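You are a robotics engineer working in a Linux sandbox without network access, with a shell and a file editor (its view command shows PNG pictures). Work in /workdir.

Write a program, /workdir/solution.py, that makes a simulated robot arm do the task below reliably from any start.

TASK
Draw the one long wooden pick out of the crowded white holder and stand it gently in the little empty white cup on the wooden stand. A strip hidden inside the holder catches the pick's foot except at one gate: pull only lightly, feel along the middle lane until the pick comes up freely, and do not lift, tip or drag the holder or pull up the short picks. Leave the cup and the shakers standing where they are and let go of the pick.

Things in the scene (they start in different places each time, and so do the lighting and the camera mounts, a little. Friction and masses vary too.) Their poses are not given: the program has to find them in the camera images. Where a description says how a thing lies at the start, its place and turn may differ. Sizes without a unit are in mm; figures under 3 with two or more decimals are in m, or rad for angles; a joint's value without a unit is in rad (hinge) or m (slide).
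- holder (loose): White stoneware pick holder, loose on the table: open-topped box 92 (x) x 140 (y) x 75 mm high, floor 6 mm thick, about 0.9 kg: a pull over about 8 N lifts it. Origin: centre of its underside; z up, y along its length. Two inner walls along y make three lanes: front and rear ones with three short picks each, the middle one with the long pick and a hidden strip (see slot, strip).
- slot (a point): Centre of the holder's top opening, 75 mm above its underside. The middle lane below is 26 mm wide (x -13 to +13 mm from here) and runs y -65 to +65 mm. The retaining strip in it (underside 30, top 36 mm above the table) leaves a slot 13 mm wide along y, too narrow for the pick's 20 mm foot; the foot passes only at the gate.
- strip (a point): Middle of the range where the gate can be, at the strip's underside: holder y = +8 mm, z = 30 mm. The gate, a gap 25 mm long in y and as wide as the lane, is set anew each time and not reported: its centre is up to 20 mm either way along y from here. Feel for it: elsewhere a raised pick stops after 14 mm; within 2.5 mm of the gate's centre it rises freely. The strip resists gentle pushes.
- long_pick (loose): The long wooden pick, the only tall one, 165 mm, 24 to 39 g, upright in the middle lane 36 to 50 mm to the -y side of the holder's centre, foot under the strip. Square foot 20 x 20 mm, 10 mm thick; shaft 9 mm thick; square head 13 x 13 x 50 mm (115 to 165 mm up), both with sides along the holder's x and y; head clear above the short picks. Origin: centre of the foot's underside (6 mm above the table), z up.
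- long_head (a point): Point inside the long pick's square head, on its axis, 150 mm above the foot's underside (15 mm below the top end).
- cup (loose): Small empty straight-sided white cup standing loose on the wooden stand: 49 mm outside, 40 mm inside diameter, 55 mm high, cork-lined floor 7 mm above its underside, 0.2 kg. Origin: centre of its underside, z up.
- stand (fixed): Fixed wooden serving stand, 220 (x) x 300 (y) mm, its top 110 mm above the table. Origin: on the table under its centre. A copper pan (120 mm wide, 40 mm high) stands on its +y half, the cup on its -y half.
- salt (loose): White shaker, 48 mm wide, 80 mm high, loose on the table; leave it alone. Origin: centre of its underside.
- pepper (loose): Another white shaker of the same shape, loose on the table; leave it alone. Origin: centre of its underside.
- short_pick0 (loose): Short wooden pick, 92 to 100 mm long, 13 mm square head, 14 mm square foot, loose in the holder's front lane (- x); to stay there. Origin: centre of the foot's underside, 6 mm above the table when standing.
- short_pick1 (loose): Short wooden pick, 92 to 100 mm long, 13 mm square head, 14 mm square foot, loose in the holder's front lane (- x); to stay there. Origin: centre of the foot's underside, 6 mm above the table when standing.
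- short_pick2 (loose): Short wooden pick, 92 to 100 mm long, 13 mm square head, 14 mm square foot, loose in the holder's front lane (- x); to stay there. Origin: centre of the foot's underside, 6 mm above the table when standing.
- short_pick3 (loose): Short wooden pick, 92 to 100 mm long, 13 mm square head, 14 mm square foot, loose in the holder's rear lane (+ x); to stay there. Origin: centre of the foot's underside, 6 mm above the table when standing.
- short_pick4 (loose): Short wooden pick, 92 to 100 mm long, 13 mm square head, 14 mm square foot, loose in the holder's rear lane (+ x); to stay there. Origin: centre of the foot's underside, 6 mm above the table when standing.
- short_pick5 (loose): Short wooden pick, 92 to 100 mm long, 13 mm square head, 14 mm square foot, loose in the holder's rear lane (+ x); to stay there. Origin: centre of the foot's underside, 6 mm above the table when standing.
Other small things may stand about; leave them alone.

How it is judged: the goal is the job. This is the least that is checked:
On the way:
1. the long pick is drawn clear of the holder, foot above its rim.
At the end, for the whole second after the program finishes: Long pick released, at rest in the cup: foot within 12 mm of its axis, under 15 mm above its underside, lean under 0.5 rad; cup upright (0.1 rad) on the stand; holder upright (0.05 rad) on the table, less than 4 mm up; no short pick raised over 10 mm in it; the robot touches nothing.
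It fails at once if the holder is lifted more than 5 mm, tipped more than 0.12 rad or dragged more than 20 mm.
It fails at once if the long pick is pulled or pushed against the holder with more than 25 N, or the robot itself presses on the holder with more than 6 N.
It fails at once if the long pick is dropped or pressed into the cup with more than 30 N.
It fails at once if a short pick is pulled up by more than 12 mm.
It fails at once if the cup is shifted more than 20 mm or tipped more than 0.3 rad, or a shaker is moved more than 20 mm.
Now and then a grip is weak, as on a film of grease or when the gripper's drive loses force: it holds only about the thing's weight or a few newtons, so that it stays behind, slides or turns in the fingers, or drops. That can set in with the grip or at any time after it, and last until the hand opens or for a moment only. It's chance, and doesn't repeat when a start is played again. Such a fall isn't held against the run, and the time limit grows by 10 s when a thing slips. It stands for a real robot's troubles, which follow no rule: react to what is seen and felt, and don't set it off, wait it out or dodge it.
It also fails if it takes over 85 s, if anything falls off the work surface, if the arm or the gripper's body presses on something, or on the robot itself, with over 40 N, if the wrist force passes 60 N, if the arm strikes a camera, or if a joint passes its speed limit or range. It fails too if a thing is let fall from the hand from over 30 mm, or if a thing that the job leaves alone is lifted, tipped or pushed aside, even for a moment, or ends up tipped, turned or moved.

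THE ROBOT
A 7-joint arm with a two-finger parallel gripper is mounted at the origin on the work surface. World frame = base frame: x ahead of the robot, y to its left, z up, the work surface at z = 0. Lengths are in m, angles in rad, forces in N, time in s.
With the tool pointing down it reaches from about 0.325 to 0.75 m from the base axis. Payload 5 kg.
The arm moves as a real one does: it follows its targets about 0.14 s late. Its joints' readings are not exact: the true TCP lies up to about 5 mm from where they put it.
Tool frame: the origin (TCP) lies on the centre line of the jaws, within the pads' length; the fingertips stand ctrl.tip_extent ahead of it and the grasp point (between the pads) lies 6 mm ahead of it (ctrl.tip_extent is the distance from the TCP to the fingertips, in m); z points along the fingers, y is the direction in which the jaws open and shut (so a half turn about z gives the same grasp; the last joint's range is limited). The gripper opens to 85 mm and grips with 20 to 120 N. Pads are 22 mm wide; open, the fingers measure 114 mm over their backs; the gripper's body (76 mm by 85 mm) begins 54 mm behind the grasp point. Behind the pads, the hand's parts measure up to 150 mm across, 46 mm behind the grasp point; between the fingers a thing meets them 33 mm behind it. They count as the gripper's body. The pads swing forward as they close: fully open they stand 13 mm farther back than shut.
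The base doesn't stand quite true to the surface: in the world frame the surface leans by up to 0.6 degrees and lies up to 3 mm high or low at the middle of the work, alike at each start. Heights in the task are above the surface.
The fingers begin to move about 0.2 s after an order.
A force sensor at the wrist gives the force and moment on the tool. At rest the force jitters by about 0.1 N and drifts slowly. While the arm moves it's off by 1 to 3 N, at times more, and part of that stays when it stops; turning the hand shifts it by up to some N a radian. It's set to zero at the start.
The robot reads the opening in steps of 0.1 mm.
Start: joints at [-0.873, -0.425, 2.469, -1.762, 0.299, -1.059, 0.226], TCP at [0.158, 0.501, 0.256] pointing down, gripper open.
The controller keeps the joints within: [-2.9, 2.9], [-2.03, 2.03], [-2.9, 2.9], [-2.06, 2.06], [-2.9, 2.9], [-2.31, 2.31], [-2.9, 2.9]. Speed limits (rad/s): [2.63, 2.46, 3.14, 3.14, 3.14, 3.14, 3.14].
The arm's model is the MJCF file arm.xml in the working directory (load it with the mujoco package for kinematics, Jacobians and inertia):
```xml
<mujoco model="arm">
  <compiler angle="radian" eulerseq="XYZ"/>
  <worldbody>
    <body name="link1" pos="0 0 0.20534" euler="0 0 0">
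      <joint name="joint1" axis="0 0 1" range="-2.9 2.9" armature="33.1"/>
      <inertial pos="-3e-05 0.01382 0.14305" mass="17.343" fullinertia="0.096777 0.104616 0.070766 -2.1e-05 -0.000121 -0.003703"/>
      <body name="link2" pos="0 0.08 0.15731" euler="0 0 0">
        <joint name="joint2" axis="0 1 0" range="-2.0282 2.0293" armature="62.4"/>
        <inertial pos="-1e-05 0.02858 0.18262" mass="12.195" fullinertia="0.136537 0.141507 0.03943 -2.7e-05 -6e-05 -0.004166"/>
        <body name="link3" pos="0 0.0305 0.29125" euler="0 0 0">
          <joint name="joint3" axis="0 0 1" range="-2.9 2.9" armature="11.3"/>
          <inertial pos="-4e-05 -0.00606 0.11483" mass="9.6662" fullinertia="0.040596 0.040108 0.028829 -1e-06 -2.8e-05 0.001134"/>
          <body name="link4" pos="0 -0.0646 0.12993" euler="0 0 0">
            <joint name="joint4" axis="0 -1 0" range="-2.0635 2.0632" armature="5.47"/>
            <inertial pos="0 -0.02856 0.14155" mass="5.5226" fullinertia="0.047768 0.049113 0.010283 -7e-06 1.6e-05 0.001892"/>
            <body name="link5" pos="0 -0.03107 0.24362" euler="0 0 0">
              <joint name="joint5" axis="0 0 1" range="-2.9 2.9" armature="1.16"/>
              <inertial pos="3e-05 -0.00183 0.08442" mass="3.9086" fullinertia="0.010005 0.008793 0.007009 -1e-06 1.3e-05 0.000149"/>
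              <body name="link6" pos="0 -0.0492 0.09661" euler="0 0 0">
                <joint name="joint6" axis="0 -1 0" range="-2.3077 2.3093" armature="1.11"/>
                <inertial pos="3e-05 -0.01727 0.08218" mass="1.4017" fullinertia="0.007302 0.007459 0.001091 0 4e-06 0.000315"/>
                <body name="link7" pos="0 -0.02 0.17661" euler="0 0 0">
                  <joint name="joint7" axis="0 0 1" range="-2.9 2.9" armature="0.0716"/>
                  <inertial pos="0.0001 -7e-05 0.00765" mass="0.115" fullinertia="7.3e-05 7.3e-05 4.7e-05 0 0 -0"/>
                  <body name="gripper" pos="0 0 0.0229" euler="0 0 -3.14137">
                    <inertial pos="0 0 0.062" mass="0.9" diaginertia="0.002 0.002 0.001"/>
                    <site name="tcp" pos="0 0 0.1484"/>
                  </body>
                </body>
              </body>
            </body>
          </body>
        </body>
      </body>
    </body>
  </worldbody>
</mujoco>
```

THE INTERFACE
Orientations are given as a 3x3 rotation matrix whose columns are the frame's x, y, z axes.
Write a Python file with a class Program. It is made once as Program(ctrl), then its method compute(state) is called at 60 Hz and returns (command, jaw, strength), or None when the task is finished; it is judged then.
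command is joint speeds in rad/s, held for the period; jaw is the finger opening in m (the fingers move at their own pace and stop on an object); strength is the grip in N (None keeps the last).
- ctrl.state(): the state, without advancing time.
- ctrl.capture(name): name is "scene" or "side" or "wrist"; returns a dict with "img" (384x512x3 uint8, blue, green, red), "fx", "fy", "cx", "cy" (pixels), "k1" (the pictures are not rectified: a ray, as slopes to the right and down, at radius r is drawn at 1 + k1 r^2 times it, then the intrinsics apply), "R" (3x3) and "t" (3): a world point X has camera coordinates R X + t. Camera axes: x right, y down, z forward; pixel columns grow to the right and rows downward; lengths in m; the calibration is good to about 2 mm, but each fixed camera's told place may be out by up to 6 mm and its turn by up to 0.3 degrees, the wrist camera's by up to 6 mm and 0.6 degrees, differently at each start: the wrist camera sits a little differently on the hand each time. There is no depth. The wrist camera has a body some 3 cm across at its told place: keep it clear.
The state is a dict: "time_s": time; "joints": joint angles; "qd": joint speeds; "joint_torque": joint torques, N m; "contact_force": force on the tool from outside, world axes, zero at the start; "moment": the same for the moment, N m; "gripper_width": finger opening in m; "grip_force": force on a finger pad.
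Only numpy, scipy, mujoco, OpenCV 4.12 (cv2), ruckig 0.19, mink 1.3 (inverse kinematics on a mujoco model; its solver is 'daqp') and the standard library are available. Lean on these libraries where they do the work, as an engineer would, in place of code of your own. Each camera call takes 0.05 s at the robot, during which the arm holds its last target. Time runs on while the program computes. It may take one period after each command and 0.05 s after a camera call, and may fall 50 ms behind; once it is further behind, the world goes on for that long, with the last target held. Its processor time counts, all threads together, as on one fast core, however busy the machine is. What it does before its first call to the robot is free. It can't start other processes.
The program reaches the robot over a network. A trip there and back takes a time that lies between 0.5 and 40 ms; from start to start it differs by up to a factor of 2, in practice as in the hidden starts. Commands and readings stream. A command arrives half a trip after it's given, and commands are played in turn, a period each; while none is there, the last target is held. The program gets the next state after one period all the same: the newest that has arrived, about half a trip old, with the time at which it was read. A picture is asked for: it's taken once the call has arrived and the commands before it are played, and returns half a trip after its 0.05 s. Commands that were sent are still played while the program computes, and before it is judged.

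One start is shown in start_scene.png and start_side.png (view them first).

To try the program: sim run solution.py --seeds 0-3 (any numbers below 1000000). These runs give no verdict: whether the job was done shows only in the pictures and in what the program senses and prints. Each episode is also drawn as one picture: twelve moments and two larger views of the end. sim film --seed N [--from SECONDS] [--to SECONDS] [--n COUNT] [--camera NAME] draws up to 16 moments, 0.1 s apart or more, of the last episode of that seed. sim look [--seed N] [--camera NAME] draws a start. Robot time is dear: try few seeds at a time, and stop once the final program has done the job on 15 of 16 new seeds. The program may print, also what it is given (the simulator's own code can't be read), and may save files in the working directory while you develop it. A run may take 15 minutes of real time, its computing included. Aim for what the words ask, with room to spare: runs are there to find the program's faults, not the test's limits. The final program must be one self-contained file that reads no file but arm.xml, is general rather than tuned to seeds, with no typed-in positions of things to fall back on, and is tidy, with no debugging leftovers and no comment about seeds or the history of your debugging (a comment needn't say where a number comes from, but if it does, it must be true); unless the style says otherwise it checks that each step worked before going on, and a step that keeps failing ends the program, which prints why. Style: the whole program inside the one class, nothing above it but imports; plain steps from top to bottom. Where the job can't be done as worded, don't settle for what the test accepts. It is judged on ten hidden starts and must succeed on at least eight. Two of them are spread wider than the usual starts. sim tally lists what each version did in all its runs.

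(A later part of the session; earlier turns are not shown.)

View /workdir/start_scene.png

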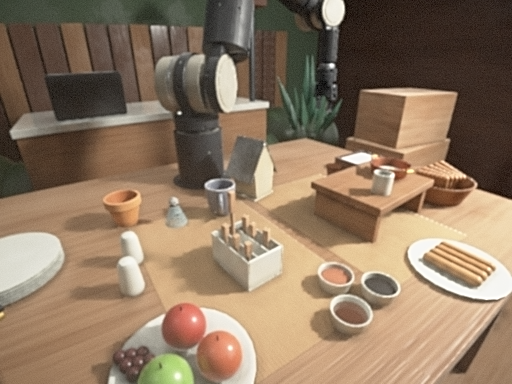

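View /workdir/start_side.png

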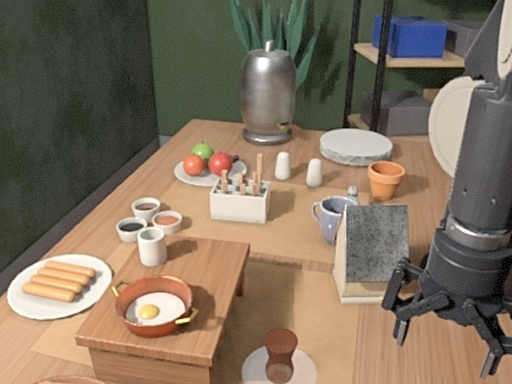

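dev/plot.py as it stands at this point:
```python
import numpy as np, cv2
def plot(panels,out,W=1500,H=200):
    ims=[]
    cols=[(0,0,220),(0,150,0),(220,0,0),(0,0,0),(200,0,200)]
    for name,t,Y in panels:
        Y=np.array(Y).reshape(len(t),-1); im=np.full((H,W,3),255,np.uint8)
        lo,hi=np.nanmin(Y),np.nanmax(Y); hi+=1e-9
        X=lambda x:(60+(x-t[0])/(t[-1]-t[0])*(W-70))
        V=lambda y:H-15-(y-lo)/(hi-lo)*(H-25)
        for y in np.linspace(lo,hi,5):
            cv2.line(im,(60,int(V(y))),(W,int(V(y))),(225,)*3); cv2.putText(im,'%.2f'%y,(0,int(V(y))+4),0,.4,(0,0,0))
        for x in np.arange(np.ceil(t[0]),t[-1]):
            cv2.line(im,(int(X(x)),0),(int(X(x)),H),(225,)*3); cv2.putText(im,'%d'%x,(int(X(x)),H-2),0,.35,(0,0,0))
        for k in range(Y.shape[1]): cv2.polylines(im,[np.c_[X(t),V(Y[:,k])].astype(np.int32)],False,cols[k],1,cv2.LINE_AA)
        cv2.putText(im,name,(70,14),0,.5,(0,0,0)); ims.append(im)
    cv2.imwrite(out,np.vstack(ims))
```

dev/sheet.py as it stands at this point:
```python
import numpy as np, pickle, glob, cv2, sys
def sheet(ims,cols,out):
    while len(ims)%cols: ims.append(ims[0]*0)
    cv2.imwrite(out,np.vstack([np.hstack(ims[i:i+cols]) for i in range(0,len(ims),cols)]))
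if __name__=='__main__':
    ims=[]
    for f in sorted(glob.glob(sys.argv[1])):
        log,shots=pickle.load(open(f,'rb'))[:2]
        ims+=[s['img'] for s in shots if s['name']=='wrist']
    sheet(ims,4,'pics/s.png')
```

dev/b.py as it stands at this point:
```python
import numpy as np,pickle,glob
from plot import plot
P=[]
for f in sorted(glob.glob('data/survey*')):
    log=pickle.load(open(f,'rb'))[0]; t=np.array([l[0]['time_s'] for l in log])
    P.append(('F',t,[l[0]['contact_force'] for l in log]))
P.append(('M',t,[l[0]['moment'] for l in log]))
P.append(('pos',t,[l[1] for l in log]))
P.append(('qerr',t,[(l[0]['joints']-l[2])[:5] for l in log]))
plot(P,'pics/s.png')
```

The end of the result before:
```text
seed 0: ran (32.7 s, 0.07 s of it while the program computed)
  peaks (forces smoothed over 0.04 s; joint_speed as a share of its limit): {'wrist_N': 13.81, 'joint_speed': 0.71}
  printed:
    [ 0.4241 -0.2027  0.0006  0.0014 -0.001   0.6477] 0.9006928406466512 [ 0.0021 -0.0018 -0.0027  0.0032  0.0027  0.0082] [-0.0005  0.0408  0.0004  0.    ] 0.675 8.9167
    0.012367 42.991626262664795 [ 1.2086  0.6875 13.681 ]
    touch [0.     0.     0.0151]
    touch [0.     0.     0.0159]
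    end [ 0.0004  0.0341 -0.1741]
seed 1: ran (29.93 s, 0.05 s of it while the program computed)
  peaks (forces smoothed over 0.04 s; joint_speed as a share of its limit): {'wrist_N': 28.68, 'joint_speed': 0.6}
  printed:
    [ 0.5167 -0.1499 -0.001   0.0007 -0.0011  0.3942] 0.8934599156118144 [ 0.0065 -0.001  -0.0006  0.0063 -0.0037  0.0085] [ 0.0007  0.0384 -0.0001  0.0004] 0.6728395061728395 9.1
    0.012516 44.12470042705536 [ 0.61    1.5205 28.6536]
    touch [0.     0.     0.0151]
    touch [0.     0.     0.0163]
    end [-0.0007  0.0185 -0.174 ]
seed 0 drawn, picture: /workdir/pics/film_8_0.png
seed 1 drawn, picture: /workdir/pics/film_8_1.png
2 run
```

```bash
cd /workdir; cat > dev/b.py <<'E'
import numpy as np,pickle,glob,mujoco,sys
from plot import plot
from sheet import sheet
m=mujoco.MjModel.from_xml_path('arm.xml'); D=mujoco.MjData(m)
def fk(q): D.qpos[:]=q; mujoco.mj_kinematics(m,D); return D.site_xpos[0].copy()
P=[];ims=[]
for f in sorted(glob.glob('data/touch*'))[-2:]:
    log,shots=pickle.load(open(f,'rb')); log=[l for l in log if l[3]]; t=np.array([l[0]['time_s'] for l in log])
    lane=shots[0]['lane']; A=np.array([np.cross(lane,[0,0,1]),lane,[0,0,1]])
    F=np.array([l[0]['contact_force'] for l in log]);M=np.array([l[0]['moment'] for l in log])
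    P.append(('F',t,np.clip((F-F[20:30].mean(0))@A.T,-6,6)))
    P.append(('M',t,np.clip((M-M[20:30].mean(0))@A.T,-.4,.4)))
    P.append(('z',t,np.array([[l[1][2],fk(l[0]['joints'])[2]] for l in log])*1e3))
    P.append(('err',t,np.array([fk(l[0]['joints'])-l[1] for l in log])@A.T*1e3))
    P.append(('w',t,np.array([[l[0]['gripper_width']*1e3,l[0]['grip_force'],l[0]['contact_force'][2]] for l in log])))
    ims+=[s['img'] for s in shots[2:]]+[shots[0]['img']]
plot(P,'pics/s.png',1900,180); sheet(ims,4,'pics/t.png')
E
python dev/b.py
```

View /workdir/pics/s.png

View /workdir/pics/t.png

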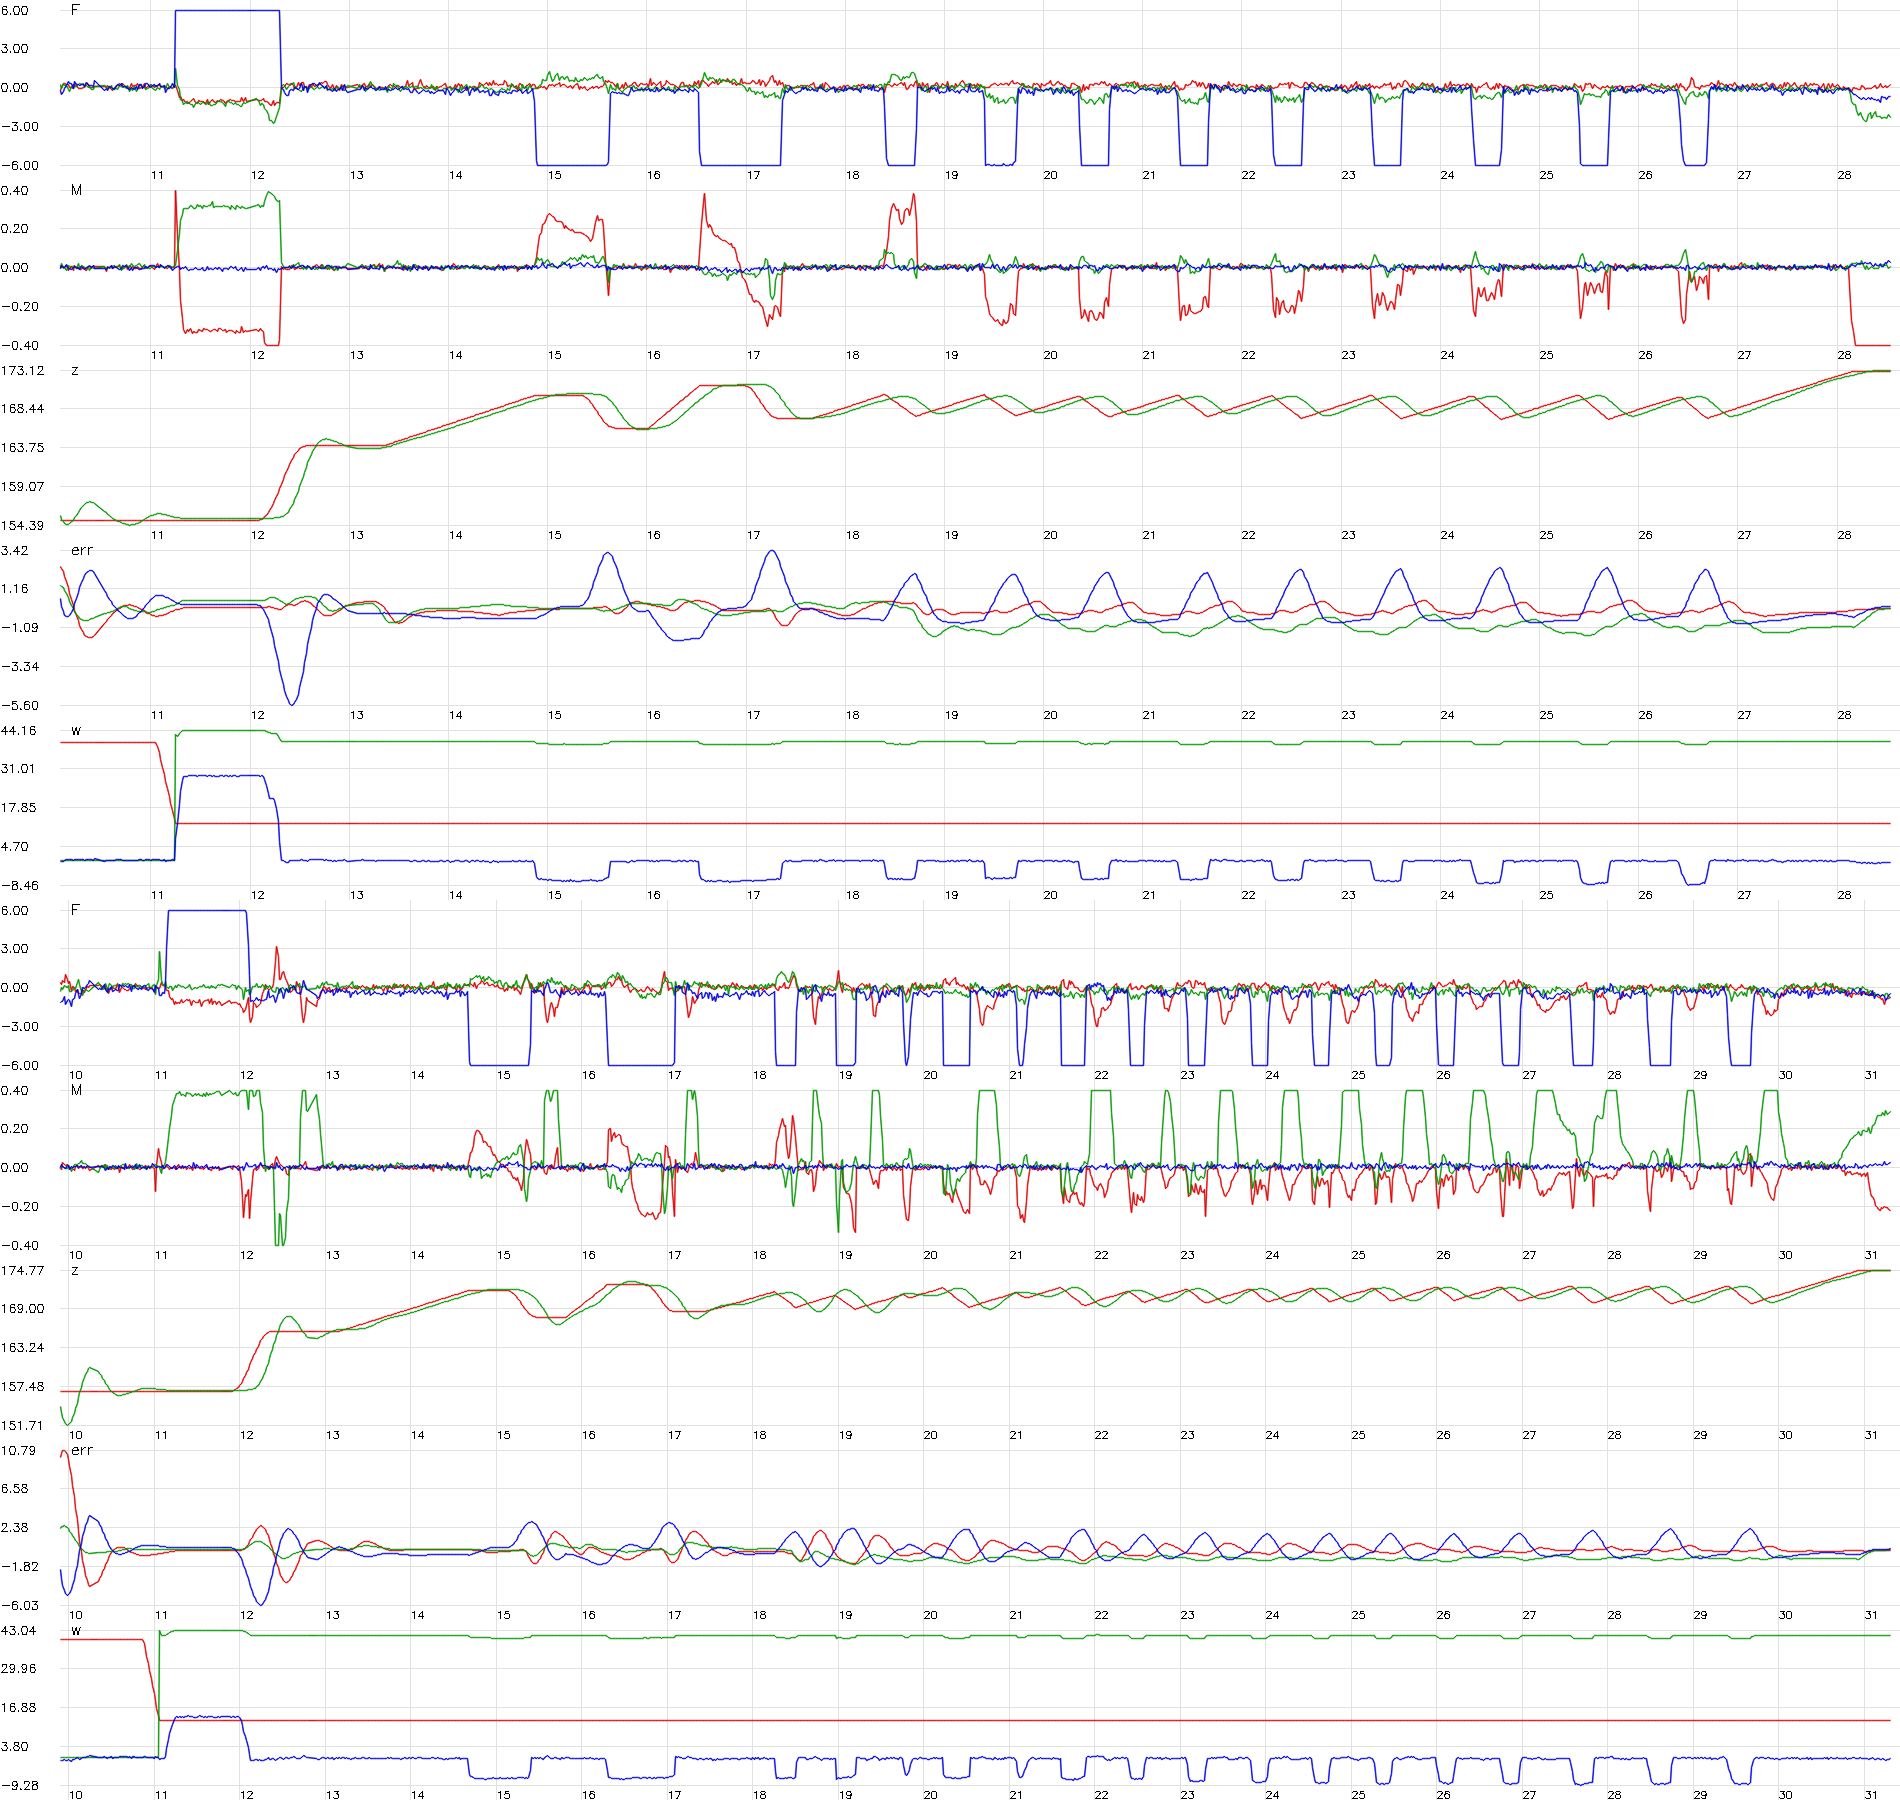

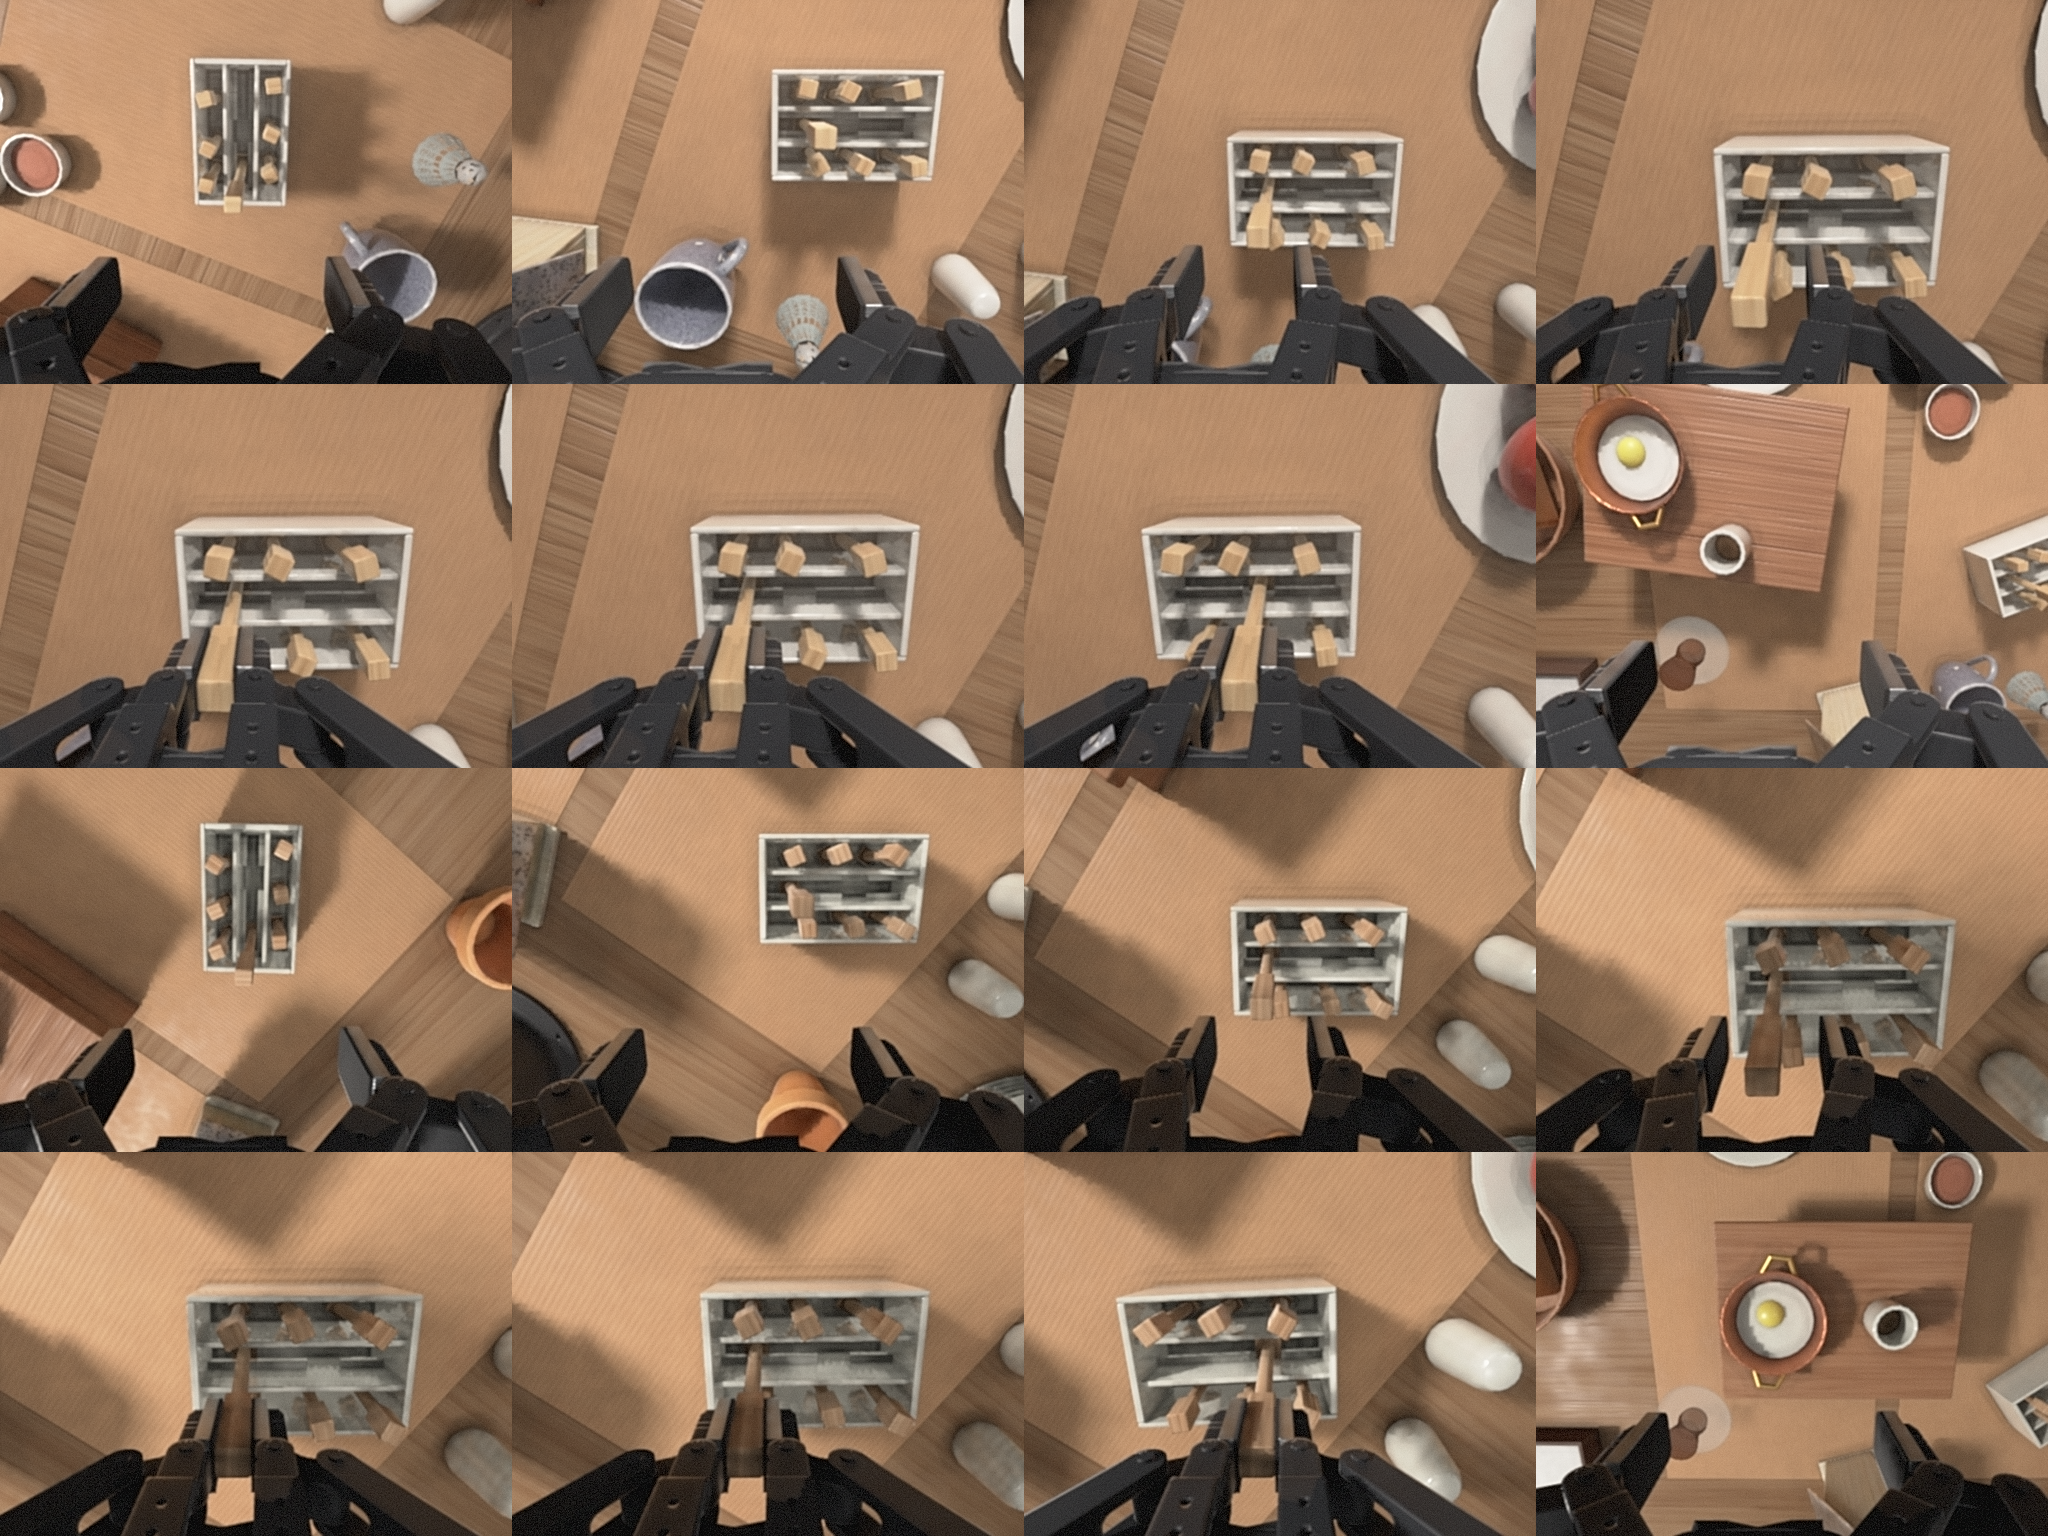

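```bash
cd /workdir; cat > dev/e.py <<'E'
import numpy as np,pickle,glob,mujoco,sys
from plot import plot
from scipy import signal, optimize
np.set_printoptions(precision=3,suppress=True,linewidth=170)
m=mujoco.MjModel.from_xml_path('arm.xml'); D=mujoco.MjData(m)
def fk(q): D.qpos[:]=q; mujoco.mj_kinematics(m,D); return D.site_xpos[0].copy()
P=[]
for f in sorted(glob.glob('data/touch*'))[-2:]:
    log,shots=pickle.load(open(f,'rb')); t=np.array([l[0]['time_s'] for l in log])
    q=np.array([l[0]['joints'] for l in log]); c=np.array([l[2] for l in log]); F=np.array([l[0]['contact_force'] for l in log])
    z=np.array([fk(x)[2] for x in q])*1e3; zc=np.array([l[1][2] for l in log])*1e3
    i=np.where((t>14)&(F[:,2]<-2))[0][0]
    print(np.c_[t,z,zc,F[:,2]][i-6:i+14])
    i=np.where((t>10.5)&(F[:,2]>2))[0][0]
    print(np.c_[t,z,F[:,2],[l[0]['gripper_width']*1e3 for l in log],[l[0]['grip_force'] for l in log]][i-9:i+8])
    T=np.arange(t[0],t[-1],1/240)
    for j in range(7):
        def res(p):
            u=np.interp(T-p[0],t,c[:,j]-c[0,j]); b,a=signal.bilinear([p[3],1],np.polymul([1/p[1]**2,2*p[2]/p[1],1],[p[4],1]),240)
            return np.interp(t,T,signal.lfilter(b,a,u))-(q[:,j]-c[0,j])
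        r=optimize.least_squares(res,[.08,10,.5,.05,.04],bounds=([0,1,0,0,.001],[.3,80,3,2,1]))
        print(j,r.x,'lag',r.x[0]+2*r.x[2]/r.x[1]-r.x[3]+r.x[4],'rms mrad',np.std(r.fun)*1e3,np.std(r.fun[t>12])*1e3)
        if j in(0,1,2,3) : P.append(('j%d'%j,t[t>9],np.c_[q[:,j]-c[:,j],r.fun][t>9]*1e3))
plot(P,'pics/s.png',1900,180)
E
python dev/e.py
```

View /workdir/pics/s.png

```text
[[ 14.783 169.134 169.692  -0.184]
 [ 14.8   169.199 169.759  -0.515]
 [ 14.817 169.265 169.826  -0.484]
 [ 14.833 169.33  169.892  -0.334]
 [ 14.85  169.395 169.959  -0.156]
 [ 14.867 169.46  170.026  -1.118]
 [ 14.883 169.514 170.092  -5.691]
 [ 14.9   169.569 170.092  -6.381]
 [ 14.917 169.622 170.092  -6.485]
 [ 14.933 169.671 170.092  -6.371]
 [ 14.95  169.725 170.092  -6.541]
 [ 14.967 169.781 170.092  -6.635]
 [ 14.983 169.837 170.092  -6.59 ]
 [ 15.    169.893 170.092  -6.769]
 [ 15.017 169.948 170.092  -6.652]
 [ 15.033 169.998 170.092  -6.666]
 [ 15.05  170.046 170.092  -6.904]
 [ 15.067 170.088 170.092  -6.768]
 [ 15.083 170.124 170.092  -6.854]
 [ 15.1   170.156 170.092  -6.935]]
[[ 11.1   155.737   0.024  34.121   0.   ]
 [ 11.117 155.717  -0.017  31.588   0.   ]
 [ 11.133 155.682   0.119  29.204   0.   ]
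 [ 11.15  155.64   -0.427  26.671   0.   ]
 [ 11.167 155.59   -0.113  24.287   0.   ]
 [ 11.183 155.533  -0.14   21.754   0.   ]
 [ 11.2   155.475  -0.09   19.221   0.   ]
 [ 11.217 155.414   0.244  16.688   0.   ]
 [ 11.233 155.353  -0.05   14.155   0.005]
 [ 11.25  155.305   7.21   12.516  42.583]
 [ 11.267 155.272  12.54   12.516  42.048]
 [ 11.283 155.245  19.03   12.516  42.857]
 [ 11.3   155.223  23.321  12.516  43.451]
 [ 11.317 155.21   26.933  12.516  43.886]
 [ 11.333 155.202  28.49   12.516  44.118]
 [ 11.35  155.199  28.538  12.516  44.159]
 [ 11.367 155.201  28.453  12.516  44.119]]
0 [ 0.08  12.358  0.54   0.289  0.304] lag 0.18214484600719172 rms mrad 0.7649622645875452 0.3916173178520812
1 [ 0.086 11.261  0.381  0.149  0.179] lag 0.18324561429593694 rms mrad 1.650818656873615 0.4659269335038405
2 [ 0.097 19.362  0.717  0.228  0.238] lag 0.18073418639149966 rms mrad 0.5568221328131814 0.416482726446159
3 [ 0.137 53.192  2.35   0.046  0.001] lag 0.1810439892569968 rms mrad 0.5112157847724795 0.3069704459269734
4 [ 0.088 19.972  1.129  0.046  0.026] lag 0.18153017109509828 rms mrad 0.7048515076863057 0.6039188985883008
5 [ 0.08  23.788  0.967  0.072  0.09 ] lag 0.17968407041846468 rms mrad 0.6110943112961885 0.6012415720956151
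6 [ 0.074 20.781  1.299  0.114  0.093] lag 0.17842468383913046 rms mrad 0.2730832757104355 0.16212716214969883
[[ 14.583 170.731 171.327  -0.593]
 [ 14.6   170.796 171.394  -0.219]
 [ 14.617 170.862 171.46   -0.286]
 [ 14.633 170.927 171.527  -0.48 ]
 [ 14.65  170.994 171.594  -0.411]
 [ 14.667 171.06  171.66   -0.188]
 [ 14.683 171.119 171.727  -5.616]
 [ 14.7   171.172 171.727  -6.467]
 [ 14.717 171.221 171.727  -6.567]
 [ 14.733 171.267 171.727  -6.873]
 [ 14.75  171.315 171.727  -6.937]
 [ 14.767 171.365 171.727  -7.011]
 [ 14.783 171.421 171.727  -7.064]
 [ 14.8   171.478 171.727  -7.183]
 [ 14.817 171.537 171.727  -7.133]
 [ 14.833 171.597 171.727  -7.225]
 [ 14.85  171.656 171.727  -7.131]
 [ 14.867 171.713 171.727  -7.337]
 [ 14.883 171.766 171.727  -7.269]
 [ 14.9   171.814 171.727  -7.13 ]]
[[ 11.    157.094  -0.283  21.754   0.   ]
 [ 11.017 157.077   0.273  19.221   0.228]
 [ 11.033 157.059   0.096  16.688   0.   ]
 [ 11.05  157.038   0.022  14.155   0.256]
 [ 11.067 157.021  -0.528  12.367  42.902]
 [ 11.083 156.993  -0.499  12.367  41.185]
 [ 11.1   156.97   -0.231  12.367  41.184]
 [ 11.117 156.948  -0.318  12.367  41.184]
 [ 11.133 156.926   0.334  12.367  41.201]
 [ 11.15  156.91    3.047  12.367  41.535]
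 [ 11.167 156.899   6.07   12.367  41.908]
 [ 11.183 156.89    8.193  12.367  42.228]
 [ 11.2   156.882  10.158  12.367  42.489]
 [ 11.217 156.877  11.169  12.367  42.695]
 [ 11.233 156.872  12.684  12.367  42.846]
 [ 11.25  156.87   13.391  12.367  42.943]
 [ 11.267 156.869  13.724  12.367  42.986]]
0 [ 0.082 12.52   0.556  0.378  0.392] lag 0.1841331678292129 rms mrad 1.7337304972530767 0.45296721318329053
1 [ 0.064 10.041  0.272  0.091  0.16 ] lag 0.18662038445613666 rms mrad 5.789476727250938 1.4270594021734069
2 [ 0.097 19.02   0.678  0.251  0.267] lag 0.1841918939279179 rms mrad 1.139983396980476 0.4038478155095481
3 [ 0.104 39.926  0.746  0.04   0.079] lag 0.1801455289300295 rms mrad 0.4667405136032784 0.1858661715240591
4 [ 0.087 14.523  1.567  0.183  0.062] lag 0.1823654958497057 rms mrad 1.1013146639024014 0.4723827370135192
5 [ 0.092 12.728  1.758  0.241  0.057] lag 0.1841607320237398 rms mrad 1.4121524573641322 0.49178197671028595
6 [ 0.065 17.038  0.935  0.383  0.389] lag 0.17985119994258703 rms mrad 1.233477432756166 0.23417590190102333
```

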